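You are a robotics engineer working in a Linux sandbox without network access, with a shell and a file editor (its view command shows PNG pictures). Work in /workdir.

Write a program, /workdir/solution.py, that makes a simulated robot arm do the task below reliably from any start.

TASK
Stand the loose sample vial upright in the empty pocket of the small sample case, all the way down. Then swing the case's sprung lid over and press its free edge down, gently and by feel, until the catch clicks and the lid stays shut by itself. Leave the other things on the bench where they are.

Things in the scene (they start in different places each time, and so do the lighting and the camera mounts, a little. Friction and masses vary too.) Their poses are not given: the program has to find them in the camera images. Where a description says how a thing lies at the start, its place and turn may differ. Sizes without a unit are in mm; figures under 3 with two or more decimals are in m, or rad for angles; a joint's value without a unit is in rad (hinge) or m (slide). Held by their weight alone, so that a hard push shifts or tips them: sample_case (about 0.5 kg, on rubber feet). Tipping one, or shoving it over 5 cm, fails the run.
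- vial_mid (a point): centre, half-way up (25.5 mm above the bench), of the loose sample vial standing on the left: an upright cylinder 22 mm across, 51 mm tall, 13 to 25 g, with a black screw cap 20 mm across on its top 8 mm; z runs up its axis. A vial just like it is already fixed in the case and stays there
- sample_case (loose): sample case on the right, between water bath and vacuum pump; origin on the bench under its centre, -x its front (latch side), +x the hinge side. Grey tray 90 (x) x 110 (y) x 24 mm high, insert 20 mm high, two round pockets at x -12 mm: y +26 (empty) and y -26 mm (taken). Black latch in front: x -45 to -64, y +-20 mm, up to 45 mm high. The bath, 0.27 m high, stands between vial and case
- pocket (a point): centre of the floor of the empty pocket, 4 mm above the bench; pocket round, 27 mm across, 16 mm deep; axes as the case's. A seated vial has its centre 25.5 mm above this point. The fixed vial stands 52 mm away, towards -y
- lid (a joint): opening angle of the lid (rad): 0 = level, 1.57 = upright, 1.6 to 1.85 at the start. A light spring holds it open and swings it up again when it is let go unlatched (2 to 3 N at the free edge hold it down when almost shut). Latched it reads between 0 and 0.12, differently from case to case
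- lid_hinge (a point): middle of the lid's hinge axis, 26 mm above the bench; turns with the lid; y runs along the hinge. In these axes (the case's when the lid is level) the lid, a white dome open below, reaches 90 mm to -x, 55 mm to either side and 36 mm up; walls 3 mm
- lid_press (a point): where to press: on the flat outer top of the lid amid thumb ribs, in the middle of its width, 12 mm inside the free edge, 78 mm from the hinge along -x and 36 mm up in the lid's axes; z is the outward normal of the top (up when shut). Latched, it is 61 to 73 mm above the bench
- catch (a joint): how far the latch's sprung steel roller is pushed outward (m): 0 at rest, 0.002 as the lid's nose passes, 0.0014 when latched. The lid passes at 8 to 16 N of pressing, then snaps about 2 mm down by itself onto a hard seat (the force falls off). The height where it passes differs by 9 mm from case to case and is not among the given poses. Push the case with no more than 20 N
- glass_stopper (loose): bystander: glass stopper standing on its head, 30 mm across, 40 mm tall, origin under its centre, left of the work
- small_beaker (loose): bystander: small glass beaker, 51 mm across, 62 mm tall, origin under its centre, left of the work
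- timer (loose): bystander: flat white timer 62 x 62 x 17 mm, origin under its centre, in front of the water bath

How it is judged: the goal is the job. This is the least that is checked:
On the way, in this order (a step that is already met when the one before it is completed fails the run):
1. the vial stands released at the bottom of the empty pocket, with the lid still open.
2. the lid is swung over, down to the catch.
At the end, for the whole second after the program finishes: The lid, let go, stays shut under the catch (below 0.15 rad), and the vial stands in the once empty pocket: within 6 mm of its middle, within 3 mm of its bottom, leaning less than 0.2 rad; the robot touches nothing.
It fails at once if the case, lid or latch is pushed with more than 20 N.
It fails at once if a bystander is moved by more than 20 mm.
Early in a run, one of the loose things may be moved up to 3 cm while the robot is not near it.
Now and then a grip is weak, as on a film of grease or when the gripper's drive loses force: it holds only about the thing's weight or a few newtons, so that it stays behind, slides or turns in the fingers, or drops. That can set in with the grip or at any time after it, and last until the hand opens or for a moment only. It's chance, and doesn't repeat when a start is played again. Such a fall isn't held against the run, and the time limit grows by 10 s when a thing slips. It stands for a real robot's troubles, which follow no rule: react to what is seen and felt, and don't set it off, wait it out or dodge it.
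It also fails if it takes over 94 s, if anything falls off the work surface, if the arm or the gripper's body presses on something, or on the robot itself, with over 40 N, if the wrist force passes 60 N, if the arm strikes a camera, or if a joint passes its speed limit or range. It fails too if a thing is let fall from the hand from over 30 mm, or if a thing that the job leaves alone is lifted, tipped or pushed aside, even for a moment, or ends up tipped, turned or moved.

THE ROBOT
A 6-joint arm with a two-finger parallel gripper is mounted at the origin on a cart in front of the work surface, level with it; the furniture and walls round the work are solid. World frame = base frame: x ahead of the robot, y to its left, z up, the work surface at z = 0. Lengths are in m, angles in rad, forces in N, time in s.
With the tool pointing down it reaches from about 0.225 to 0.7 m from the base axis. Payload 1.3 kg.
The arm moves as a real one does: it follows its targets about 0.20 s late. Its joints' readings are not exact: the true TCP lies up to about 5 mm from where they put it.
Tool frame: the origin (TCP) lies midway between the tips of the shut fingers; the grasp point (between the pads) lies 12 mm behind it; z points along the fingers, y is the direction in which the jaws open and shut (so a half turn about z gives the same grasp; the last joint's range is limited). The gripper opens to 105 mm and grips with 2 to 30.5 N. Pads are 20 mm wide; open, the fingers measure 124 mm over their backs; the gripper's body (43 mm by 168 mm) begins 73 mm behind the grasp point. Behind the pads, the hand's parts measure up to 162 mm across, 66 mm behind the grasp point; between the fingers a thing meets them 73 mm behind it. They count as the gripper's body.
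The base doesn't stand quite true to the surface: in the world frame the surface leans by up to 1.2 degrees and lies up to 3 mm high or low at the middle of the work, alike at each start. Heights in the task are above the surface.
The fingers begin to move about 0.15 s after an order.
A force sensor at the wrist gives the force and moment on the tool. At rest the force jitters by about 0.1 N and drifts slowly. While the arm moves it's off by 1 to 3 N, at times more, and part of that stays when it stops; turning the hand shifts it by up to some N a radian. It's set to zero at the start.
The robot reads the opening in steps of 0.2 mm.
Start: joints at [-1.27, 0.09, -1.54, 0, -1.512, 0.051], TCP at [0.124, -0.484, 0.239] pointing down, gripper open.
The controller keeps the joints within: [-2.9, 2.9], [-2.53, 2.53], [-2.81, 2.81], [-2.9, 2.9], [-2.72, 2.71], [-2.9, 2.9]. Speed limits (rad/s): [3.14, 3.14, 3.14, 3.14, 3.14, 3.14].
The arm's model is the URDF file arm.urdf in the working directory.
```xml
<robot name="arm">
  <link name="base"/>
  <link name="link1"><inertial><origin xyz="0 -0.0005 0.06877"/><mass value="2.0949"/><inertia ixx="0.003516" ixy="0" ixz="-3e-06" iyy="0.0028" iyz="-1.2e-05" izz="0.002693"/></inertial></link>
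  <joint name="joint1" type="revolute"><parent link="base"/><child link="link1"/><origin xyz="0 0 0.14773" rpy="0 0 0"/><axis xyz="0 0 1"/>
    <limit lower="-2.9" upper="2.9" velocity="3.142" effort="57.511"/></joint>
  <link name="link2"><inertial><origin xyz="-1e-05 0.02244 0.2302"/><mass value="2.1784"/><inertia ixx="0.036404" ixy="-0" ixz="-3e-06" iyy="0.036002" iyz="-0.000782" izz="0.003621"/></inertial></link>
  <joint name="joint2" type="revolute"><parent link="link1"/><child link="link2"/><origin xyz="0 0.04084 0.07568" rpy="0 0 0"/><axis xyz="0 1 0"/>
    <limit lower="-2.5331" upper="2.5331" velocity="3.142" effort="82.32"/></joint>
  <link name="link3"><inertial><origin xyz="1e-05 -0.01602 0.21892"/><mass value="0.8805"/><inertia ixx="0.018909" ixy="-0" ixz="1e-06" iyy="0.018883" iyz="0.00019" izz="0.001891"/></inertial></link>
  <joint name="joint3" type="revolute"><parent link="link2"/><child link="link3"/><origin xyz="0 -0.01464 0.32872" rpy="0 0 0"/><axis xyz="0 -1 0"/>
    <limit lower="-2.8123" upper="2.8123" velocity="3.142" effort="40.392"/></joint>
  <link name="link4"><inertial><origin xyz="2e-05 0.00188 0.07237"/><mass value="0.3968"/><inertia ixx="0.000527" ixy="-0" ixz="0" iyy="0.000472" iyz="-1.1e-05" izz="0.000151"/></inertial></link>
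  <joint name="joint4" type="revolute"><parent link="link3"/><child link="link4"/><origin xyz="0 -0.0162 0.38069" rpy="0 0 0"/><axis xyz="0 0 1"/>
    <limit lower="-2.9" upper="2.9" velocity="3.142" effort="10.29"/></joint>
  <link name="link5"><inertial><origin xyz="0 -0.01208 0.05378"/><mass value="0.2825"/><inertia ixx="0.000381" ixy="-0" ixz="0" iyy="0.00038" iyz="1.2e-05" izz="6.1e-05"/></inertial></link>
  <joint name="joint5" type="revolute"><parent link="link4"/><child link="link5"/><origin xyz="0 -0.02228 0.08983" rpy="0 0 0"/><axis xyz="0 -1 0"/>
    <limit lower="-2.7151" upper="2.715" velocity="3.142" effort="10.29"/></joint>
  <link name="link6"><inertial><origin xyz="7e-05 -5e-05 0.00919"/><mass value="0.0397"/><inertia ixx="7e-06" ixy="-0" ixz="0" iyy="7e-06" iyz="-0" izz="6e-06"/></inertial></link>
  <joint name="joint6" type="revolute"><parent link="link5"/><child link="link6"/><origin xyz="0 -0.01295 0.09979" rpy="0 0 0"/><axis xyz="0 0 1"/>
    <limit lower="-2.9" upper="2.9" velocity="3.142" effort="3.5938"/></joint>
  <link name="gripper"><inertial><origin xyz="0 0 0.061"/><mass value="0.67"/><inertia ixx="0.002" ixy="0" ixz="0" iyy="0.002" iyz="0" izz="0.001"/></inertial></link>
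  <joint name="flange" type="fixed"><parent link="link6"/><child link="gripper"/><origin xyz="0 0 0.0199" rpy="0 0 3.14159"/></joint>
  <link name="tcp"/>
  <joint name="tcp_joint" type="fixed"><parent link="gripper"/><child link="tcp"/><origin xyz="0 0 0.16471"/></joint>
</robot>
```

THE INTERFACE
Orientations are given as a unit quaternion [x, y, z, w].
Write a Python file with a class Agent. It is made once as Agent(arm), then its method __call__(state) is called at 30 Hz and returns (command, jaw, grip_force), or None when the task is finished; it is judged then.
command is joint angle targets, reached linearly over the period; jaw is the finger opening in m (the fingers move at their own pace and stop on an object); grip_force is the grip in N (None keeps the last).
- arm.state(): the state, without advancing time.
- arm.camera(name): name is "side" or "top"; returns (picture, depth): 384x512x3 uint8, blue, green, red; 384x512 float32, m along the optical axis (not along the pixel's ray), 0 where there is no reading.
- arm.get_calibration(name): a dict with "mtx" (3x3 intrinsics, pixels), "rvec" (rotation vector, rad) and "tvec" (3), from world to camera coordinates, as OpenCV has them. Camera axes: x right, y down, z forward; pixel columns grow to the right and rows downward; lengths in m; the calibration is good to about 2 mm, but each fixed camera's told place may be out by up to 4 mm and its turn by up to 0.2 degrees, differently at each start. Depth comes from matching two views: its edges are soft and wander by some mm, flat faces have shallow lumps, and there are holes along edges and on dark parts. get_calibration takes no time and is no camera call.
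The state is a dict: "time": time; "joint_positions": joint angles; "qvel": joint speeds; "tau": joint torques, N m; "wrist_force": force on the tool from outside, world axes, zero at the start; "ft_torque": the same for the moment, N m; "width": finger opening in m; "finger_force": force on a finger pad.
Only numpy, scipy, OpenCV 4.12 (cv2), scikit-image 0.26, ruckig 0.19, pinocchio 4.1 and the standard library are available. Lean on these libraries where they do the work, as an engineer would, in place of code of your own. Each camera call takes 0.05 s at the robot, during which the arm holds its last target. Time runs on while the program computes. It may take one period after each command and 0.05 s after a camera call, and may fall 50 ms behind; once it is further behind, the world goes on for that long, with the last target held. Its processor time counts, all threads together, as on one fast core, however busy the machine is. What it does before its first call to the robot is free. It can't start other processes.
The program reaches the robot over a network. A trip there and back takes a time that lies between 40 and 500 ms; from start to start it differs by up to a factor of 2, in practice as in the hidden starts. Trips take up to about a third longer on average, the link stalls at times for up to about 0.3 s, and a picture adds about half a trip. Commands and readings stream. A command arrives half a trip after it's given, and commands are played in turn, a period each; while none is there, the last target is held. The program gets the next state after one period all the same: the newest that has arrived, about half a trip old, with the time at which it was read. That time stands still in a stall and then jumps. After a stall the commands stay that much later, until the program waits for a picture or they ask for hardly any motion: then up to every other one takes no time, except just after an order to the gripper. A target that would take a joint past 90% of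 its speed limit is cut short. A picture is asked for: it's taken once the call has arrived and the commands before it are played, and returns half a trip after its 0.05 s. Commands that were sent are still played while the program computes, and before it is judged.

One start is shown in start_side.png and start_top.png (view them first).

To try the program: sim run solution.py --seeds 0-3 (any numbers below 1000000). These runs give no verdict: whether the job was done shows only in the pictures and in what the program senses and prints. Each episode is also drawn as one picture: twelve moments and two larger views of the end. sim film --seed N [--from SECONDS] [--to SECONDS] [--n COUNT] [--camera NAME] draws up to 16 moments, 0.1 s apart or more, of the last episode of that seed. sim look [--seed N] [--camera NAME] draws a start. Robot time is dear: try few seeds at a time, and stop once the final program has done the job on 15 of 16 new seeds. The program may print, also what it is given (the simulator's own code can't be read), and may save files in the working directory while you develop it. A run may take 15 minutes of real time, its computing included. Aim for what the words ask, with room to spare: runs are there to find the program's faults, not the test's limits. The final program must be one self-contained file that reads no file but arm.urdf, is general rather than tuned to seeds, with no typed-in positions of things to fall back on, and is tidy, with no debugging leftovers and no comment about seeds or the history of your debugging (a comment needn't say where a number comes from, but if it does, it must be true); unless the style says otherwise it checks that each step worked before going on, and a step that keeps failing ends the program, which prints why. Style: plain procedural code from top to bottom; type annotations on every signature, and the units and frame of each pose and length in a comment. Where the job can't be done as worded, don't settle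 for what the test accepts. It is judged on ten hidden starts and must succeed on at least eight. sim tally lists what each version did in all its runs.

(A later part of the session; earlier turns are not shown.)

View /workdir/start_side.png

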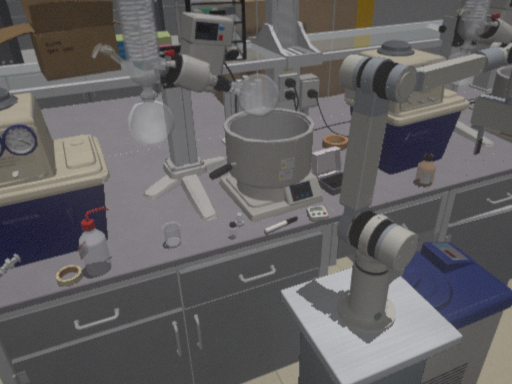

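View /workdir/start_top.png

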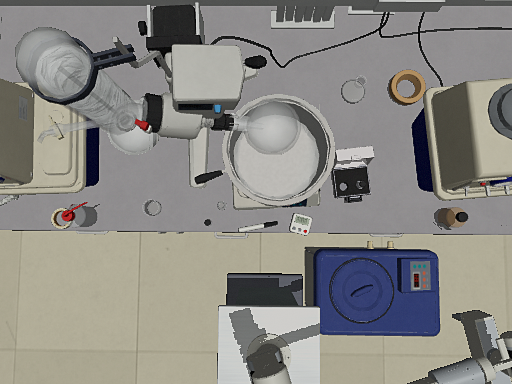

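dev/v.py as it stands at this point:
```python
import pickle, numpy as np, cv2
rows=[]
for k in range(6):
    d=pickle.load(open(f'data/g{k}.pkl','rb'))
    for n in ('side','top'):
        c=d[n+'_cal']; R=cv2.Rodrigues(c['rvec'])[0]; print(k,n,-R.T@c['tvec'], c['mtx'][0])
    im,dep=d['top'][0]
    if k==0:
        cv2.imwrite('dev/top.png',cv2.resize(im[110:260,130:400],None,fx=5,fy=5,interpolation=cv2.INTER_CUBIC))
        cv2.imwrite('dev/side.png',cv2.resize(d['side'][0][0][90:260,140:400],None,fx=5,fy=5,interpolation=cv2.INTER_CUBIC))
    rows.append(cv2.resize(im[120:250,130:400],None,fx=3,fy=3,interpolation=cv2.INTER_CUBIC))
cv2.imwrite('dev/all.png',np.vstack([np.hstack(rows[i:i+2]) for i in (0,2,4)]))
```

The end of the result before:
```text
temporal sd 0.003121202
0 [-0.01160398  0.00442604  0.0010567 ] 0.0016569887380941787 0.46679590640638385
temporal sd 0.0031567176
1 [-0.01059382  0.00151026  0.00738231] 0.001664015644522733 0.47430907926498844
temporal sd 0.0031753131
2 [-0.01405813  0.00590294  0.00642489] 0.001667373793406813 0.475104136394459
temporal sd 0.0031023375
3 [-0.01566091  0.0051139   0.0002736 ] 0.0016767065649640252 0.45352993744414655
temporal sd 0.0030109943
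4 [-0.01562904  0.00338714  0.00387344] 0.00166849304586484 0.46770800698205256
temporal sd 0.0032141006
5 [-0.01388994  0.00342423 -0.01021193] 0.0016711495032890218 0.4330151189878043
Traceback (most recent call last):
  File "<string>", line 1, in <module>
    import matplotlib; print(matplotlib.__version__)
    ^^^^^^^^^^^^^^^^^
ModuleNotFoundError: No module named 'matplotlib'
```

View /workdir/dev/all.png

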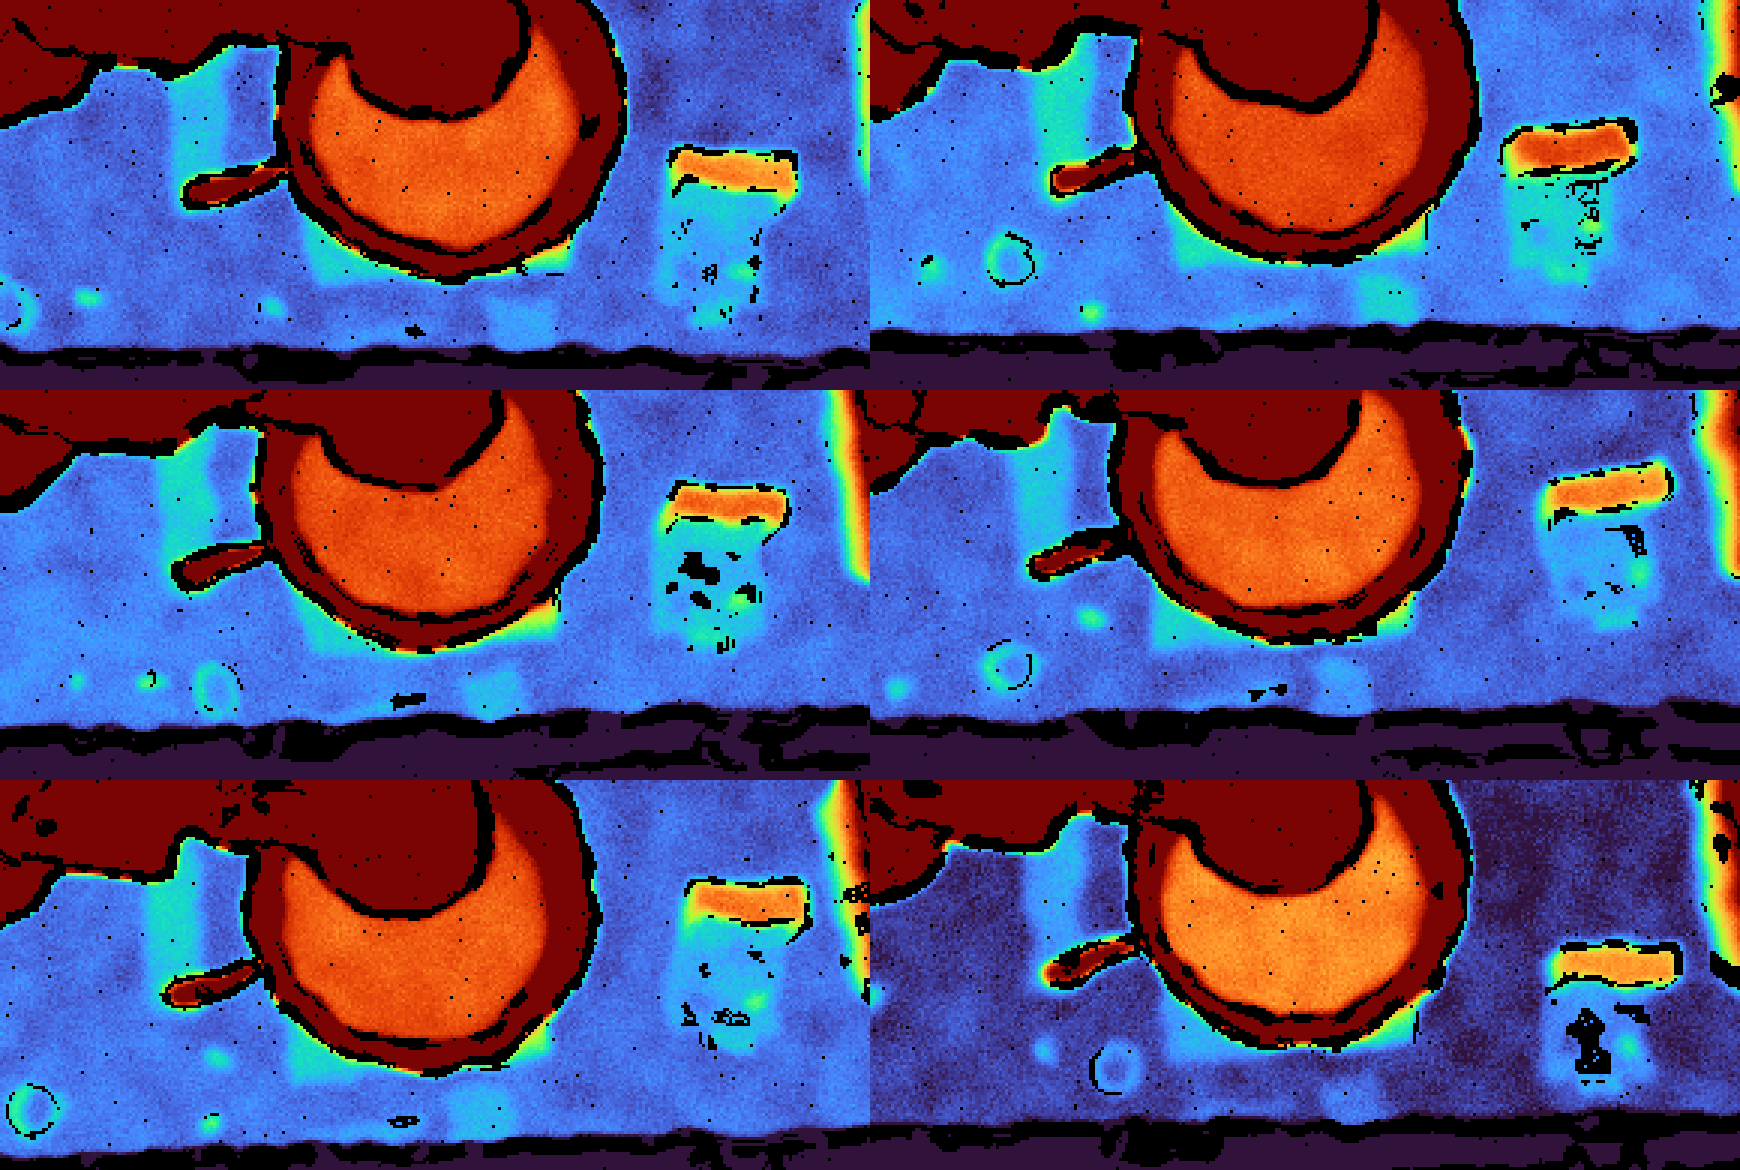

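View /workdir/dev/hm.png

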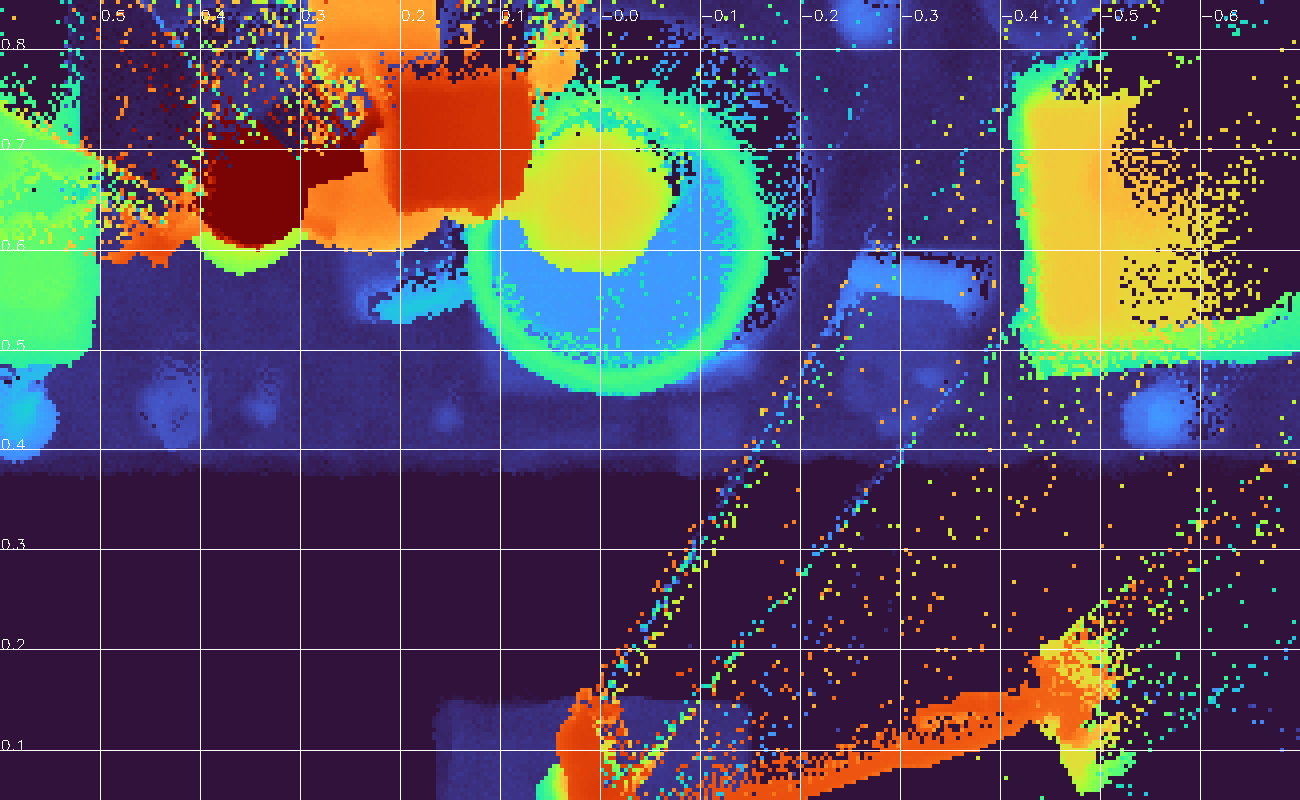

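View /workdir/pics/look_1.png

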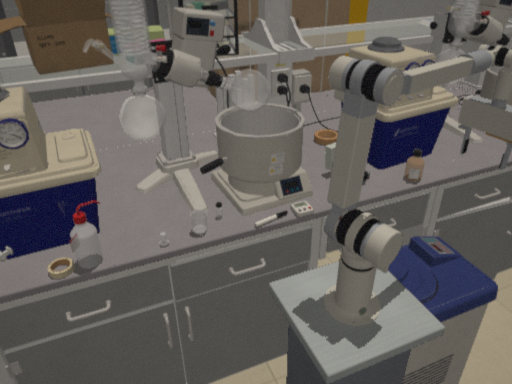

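```bash
cd /workdir; cat > dev/v3.py <<'E'
import pickle, numpy as np, cv2
rows=[];r2=[]
for k,(u,v),(a,b) in zip(range(6),[(367,203),(363,193),(366,188),(373,183),(372,187),(372,205)],[(160,219),(204,223),(179,216),(202,197),(201,235),(131,193)]):
    d=pickle.load(open(f'data/g{k}.pkl','rb'))
    im=d['top'][0][0]
    g=lambda x:(255*(x/255.)**.6).astype('u1')
    rows.append(cv2.resize(g(im[v-38:v+28,u-28:u+34]),None,fx=9,fy=9,interpolation=0))
    if k in(0,2): print(im[b-6:b+7,a-6:a+10,1])
    if k==0: print(im[v-2:v+14,u-19:u+19,1].tolist().__repr__().replace('],','\n').replace(',',''))
cv2.imwrite('dev/all.png',np.vstack([np.hstack(rows[i:i+3]) for i in (0,3)]))
E
python3 dev/v3.py
```

View /workdir/dev/all.png

```text
[[132 133 132 133 133 134 134 134 133 133 134 134 130 132 132 131]
 [132 133 135 134 136 135 136 134 134 135 133 135 133 132 131 131]
 [133 134 137 140 144 108 148 145 138 137 139 139 136 137 132 132]
 [135 137 143  79  18  27  11  28 153  80  73  62  58 137 136 133]
 [134 140  80  25  35  35  38  20  52 101  91  79  68  60 137 135]
 [135 144  53  32  42  43  41  36   0 125  92  79  72  67  57 138]
 [135 144  60  33  39  42  39  35   0 111  90  88  72  65  66 136]
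 [134 139  89  29  36  37  35  28  36 107  92  86  69  63 142 136]
 [134 136 144  57  35  39  21  66 130  89  88  73  72  67 138 134]
 [133 132 135 143 111 122 118 143 129  75  66  66 143 139 137 133]
 [131 130 132 134 136 138 136 134 135 139 139 138 135 134 134 133]
 [130 130 131 131 132 133 132 132 132 135 135 134 132 131 131 132]
 [131 132 131 131 132 132 131 130 133 133 134 132 131 131 131 131]]
[[71 54 185 39 26 31 33 33 36 34 32 36 32 33 34 34 35 33 36 37 37 37 35 36 35 32 35 37 35 35 33 35 32 34 28 39 132 119
 [53 55 105 27 33 33 37 33 33 36 33 37 38 36 34 38 38 39 35 34 34 38 34 32 37 35 33 33 35 33 35 38 36 33 26 49 139 116
 [52 63 89 29 35 35 32 37 35 32 39 38 38 31 38 37 37 38 38 37 36 36 37 33 34 34 35 34 34 35 34 37 36 36 31 48 145 113
 [54 69 88 28 35 35 34 29 31 28 32 32 34 34 39 33 38 36 34 36 37 33 37 36 34 33 35 32 33 34 34 34 36 33 30 40 136 113
 [69 65 88 31 33 33 30 28 52 51 34 26 26 30 34 37 35 36 38 36 32 33 33 35 34 32 34 29 33 33 33 33 37 33 30 42 135 136
 [68 93 94 33 33 29 29 77 126 124 128 104 19 24 38 38 36 37 35 35 33 37 39 31 30 35 32 30 28 31 39 34 33 34 28 39 130 136
 [49 115 51 31 34 26 80 123 118 115 116 123 74 12 32 38 37 34 39 34 35 32 30 32 42 128 136 122 36 33 26 31 35 32 31 27 127 136
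 [49 122 48 30 32 19 128 117 113 112 112 117 129 18 20 34 37 34 37 34 34 32 28 82 97 74 138 38 32 38 37 41 34 32 28 47 127 135
 [49 121 47 31 31 20 125 116 113 112 113 115 123 73 24 33 39 33 34 34 34 31 26 101 95 112 96 17 34 38 40 37 37 20 32 50 170 136
 [48 142 43 27 31 22 126 118 113 112 112 115 124 42 20 37 35 34 36 31 34 30 56 98 91 123 37 29 42 43 40 38 40 31 27 60 127 135
 [50 152 36 34 34 29 68 121 116 113 114 117 126 41 25 35 38 32 34 34 34 30 51 101 92 109 72 18 37 43 41 37 38 31 28 66 126 135
 [50 160 38 34 37 33 20 98 121 118 120 123 68 16 32 36 35 35 34 36 34 34 25 138 92 76 127 48 28 39 38 39 32 34 34 71 108 136
 [50 162 40 32 35 33 31 21 72 96 126 68 21 28 33 33 34 33 36 35 37 32 26 82 93 94 93 141 45 38 45 12 35 33 33 81 105 136
 [45 151 27 32 33 32 37 31 32 23 23 31 32 35 37 39 36 37 35 34 35 36 31 27 76 128 127 130 80 36 31 36 38 33 31 91 101 135
 [43 150 28 33 39 34 35 33 34 34 33 34 35 36 38 34 35 34 31 36 35 39 34 33 29 25 50 17 26 36 36 36 37 32 31 96 112 135
 [46 144 26 31 34 34 36 35 32 35 31 32 39 34 37 35 32 38 37 33 34 34 37 35 37 35 34 33 35 37 37 36 37 35 33 116 110 136]]
[[137 138 138 138 137 138 137 137 137 138 138 137 137 139 140 140]
 [138 138 138 139 138 141 140 141 140 138 137 138 139 138 139 138]
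 [139 139 139 142 144 147 149 146 145 141 140 142 140 140 140 141]
 [138 140 141 148  72  48  41  86 108 126 138 145 146 145 146 146]
 [140 140 146 117  27  30  31  31  15  91  73  69  69  68  67  68]
 [138 140 150  30  36  38  40  35  31  41  71  78  78  77  74  76]
 [138 140 150  37  38  41  42  36  33  49  83  80  78  79  78  78]
 [135 138 149  26  34  38  36  36  18  76  85  80  79  77  79  79]
 [136 138 144  81  35  31  34  31  52  98  81  75  75  76  76  74]
 [136 138 139 146 116  88  85  53  93  80  77  77  76  76  76  77]
 [136 135 138 138 143 147 148 147 141 147 147 149 150 148 148 148]
 [134 135 135 136 137 136 139 140 140 138 141 139 141 140 141 141]
 [137 138 135 137 136 137 138 139 139 138 139 137 138 139 139 139]]
```

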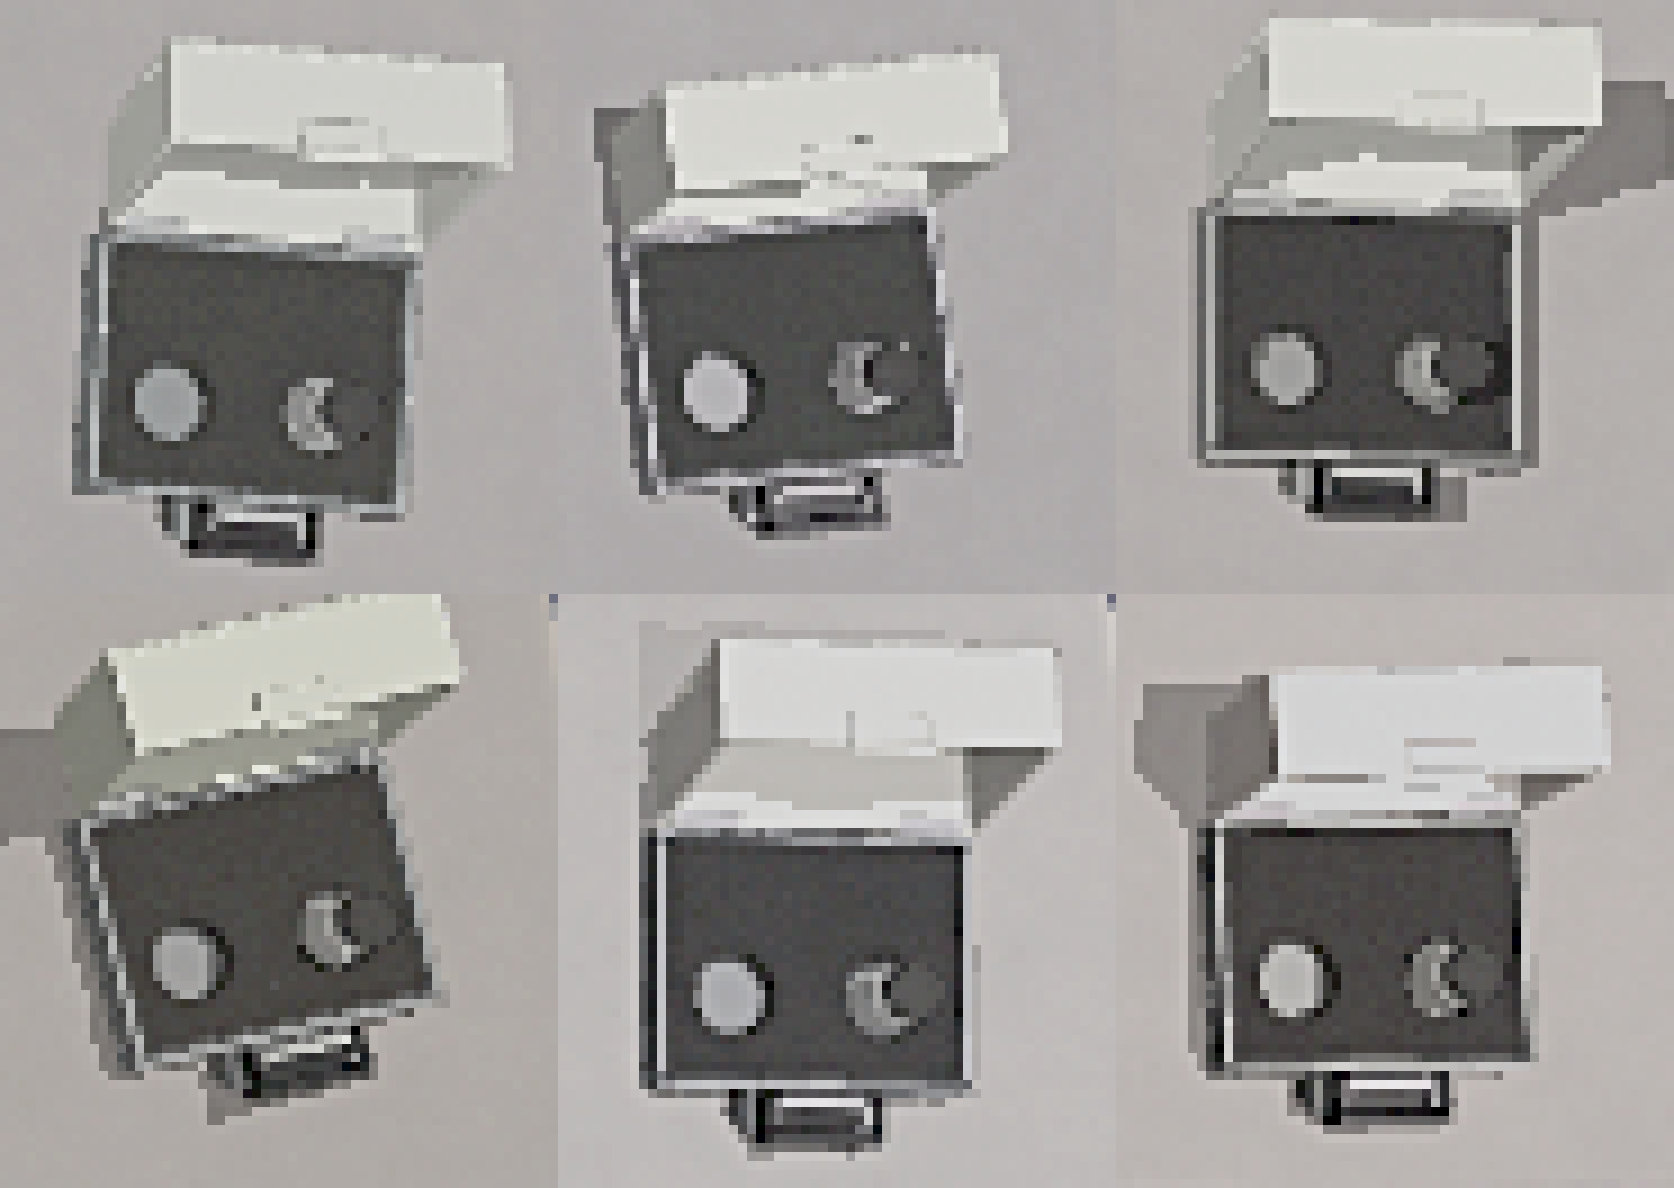

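```bash
cd /workdir; cat > dev/ex1.py <<'E'
import numpy as np, pickle, cv2, pinocchio as pin
from scipy.spatial.transform import Rotation as Rot
from scipy import ndimage as ndi
M=pin.buildModelFromUrdf('arm.urdf');D=M.createData();F=M.getFrameId('tcp')
def fk(q):
    pin.framesForwardKinematics(M,D,q); return D.oMf[F].copy()
R0=np.diag([-1.,1,-1])
def rot(yaw,tilt): return Rot.from_euler('ZY',[yaw,-tilt]).as_matrix()@R0
def ik(p,R,q):
    q=q.copy()
    for i in range(30):
        T=fk(q); e=np.r_[p-T.translation,pin.log3(R@T.rotation.T)]
        if np.abs(e).max()<1e-6:break
        J=pin.computeFrameJacobian(M,D,q,F,pin.LOCAL_WORLD_ALIGNED)
        q+=J.T@np.linalg.solve(J@J.T+1e-6*np.eye(6),e)
    return q
def bp(c,uv,z):
    R=cv2.Rodrigues(c['rvec'])[0];o=-R.T@c['tvec'];d=R.T@np.linalg.solve(c['mtx'],[*uv,1]);return o+d*(z-o[2])/d[2]
class Agent:
    def __init__(s,arm):
        s.arm=arm;s.st=arm.state();s.q=s.st['joint_positions'].copy();s.jaw=.045;s.f=10;s.g=s.run();s.log=[];s.pics={}
    def __call__(s,st):
        s.st=st;s.log.append(dict(st,cmd=s.q.copy(),jaw=s.jaw))
        try: next(s.g)
        except StopIteration:
            pickle.dump(dict(log=s.log,pics=s.pics,cal={n:s.arm.get_calibration(n) for n in('top','side')}),open('/workdir/data/ex1.pkl','wb'));return None
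        return s.q,s.jaw,s.f
    def move(s,x,T):
        x=np.array(x,float);a=s.x.copy();n=int(T*30)
        for i in range(1,n+1):
            t=i/n;s.x=a+(x-a)*(t**3*(10-15*t+6*t*t));R=rot(*s.x[3:]);s.q=ik(s.x[:3]+R[:,2]*.012,R,s.q);yield
    def wait(s,T):
        for i in range(int(T*30)):yield
    def snap(s,n):
        yield from s.wait(.7)
        s.pics[n]=dict(top=s.arm.camera('top'),side=s.arm.camera('side'),x=s.x.copy(),st=s.arm.state())
        st=s.arm.state();print(n,st['time'],s.q.round(2),((fk(st['joint_positions']).translation-fk(s.q).translation)*1e3).round(2),st['wrist_force'].round(2),st['width'],st['finger_force'])
    def run(s):
        T=fk(s.q);R=T.rotation;s.x=np.r_[T.translation-.012*R[:,2],np.arctan2(-R[0,1],R[1,1]),0];print(s.x,R)
        c=s.arm.get_calibration('top')
        v=bp(c,(159.5,218.5),.051);pk=bp(c,(357.3,209.6),.012);print(v,pk)
        t=np.radians(30)
        yield from s.move([.36,-.2,.2,-.4,0],2)
        yield from s.move([.39,.2,.15,0,t],2)
        yield from s.move([v[0],v[1],.10,0,t],1.2)
        yield from s.snap('hover')
        yield from s.move([v[0],v[1],.038,0,t],1.2)
        yield from s.snap('around')
        s.jaw=0
        yield from s.wait(.7)
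        yield from s.snap('grip')
        yield from s.move([v[0],v[1],.115,0,t],1.)
        yield from s.snap('lift')
        yield from s.move([.41,.1,.115,0,t],1.5)
        yield from s.move([.41,-.18,.115,0,t],1.5)
        yield from s.move([.42,-.19,.075,0,t],.8)
        yield from s.snap('near')
        yield from s.move([pk[0],pk[1],.075,-.07,t],1.2)
        yield from s.snap('over')
        yield from s.move([pk[0],pk[1],.075,-.07,np.radians(40)],1.)
        yield from s.snap('over40')
E
python3 - <<'E'
import sys;sys.path.insert(0,'dev')
from ex1 import *
T=fk(np.array([-1.27, 0.09, -1.54, 0, -1.512, 0.051]));print(T)
q=np.array([-1.27, 0.09, -1.54, 0, -1.512, 0.051])
E
```

```text
  R =
    0.247209    -0.968962 -0.000120689
   -0.968962    -0.247209  0.000389057
-0.000406817  2.07646e-05           -1
  p = 0.123784 -0.48419 0.238559
```

```bash
cd /workdir; sed -i 's/R0=np.diag(\[-1.,1,-1\])/R0=np.diag([1.,-1,-1])/; s/np.arctan2(-R\[0,1\],R\[1,1\])/np.arctan2(R[0,1],-R[1,1])/' dev/ex1.py; sim run dev/ex1.py --seeds 0; ls pics
```

```text
seed 0: ran (23.17 s)
  peaks (forces smoothed over 0.04 s; joint_speed as a share of its limit): {'wrist_N': 1.32, 'joint_speed': 0.54}
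  printed:
    [ 0.1239283  -0.48374284  0.24921593 -1.31998484  0.        ] [[ 2.48189180e-01 -9.68711338e-01 -6.88792151e-04]
     [-9.68707789e-01 -2.48190135e-01  2.62211476e-03]
     [-2.71102371e-03  1.64578097e-05 -9.99996325e-01]]
    [0.44345165 0.33210329 0.051     ] [ 0.47389503 -0.27480502  0.012     ]
    hover 6.2583 [ 0.87  0.1  -1.98 -0.57 -0.79  1.22] [-0.   -0.01  0.01] [-1.78 -1.07 -0.94] 0.044923 0.0
    around 8.5667 [ 0.86  0.21 -2.03 -0.66 -0.66  1.34] [0.01 0.02 0.02] [-1.56 -0.79 -0.77] 0.044923 0.0
    grip 10.3833 [ 0.86  0.21 -2.03 -0.66 -0.66  1.34] [-0.01  0.01 -0.01] [-1.78 -0.97 -0.93] 0.021543 9.99462604522705
    lift 12.4917 [ 0.87  0.08 -1.97 -0.55 -0.82  1.2 ] [-0.01 -0.01 -0.01] [-1.61 -0.85 -1.14] 0.021543 9.994291216135025
    near 17.3917 [-0.53 -0.21 -2.27  0.42 -0.66 -0.8 ] [ 0.03 -0.03  0.05] [-1.67 -0.99 -1.04] 0.021543 9.994432479143143
    over 19.7083 [-0.61  0.07 -2.    0.44 -0.66 -0.84] [ 0.01  0.04 -0.01] [-1.65 -0.82 -1.02] 0.021543 9.99441146850586
    over40 21.8167 [-0.68  0.03 -2.09  0.78 -0.55 -1.19] [0.01 0.   0.01] [-1.51 -0.7  -1.18] 0.021543 9.994215667247772
seed 0 drawn, picture: /workdir/pics/film_7_0.png
1 run
film_7_0.png
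look_1.png
```

```bash
cd /workdir; cat > dev/v4.py <<'E'
import pickle, numpy as np, cv2
d=pickle.load(open('data/ex1.pkl','rb'))
g=lambda x:(255*(x/255.)**.6).astype('u1')
for cam in('top','side'):
  rows=[];c=d['cal'][cam]
  for n,p in d['pics'].items():
    u,v=cv2.projectPoints(p['x'][:3][None],c['rvec'],c['tvec'],c['mtx'],None)[0].ravel().round().astype(int)
    t=cv2.resize(g(p[cam][0][v-30:v+30,u-28:u+28]),None,fx=8,fy=8,interpolation=0);cv2.putText(t,n,(5,20),0,.7,(0,0,255),2);rows.append(t)
  rows.append(rows[0]*0)
  cv2.imwrite(f'dev/{cam}.png',np.vstack([np.hstack(rows[i:i+4]) for i in (0,4)]))
E
python3 dev/v4.py
```

View /workdir/dev/top.png

View /workdir/dev/side.png

View /workdir/pics/film_7_0.png

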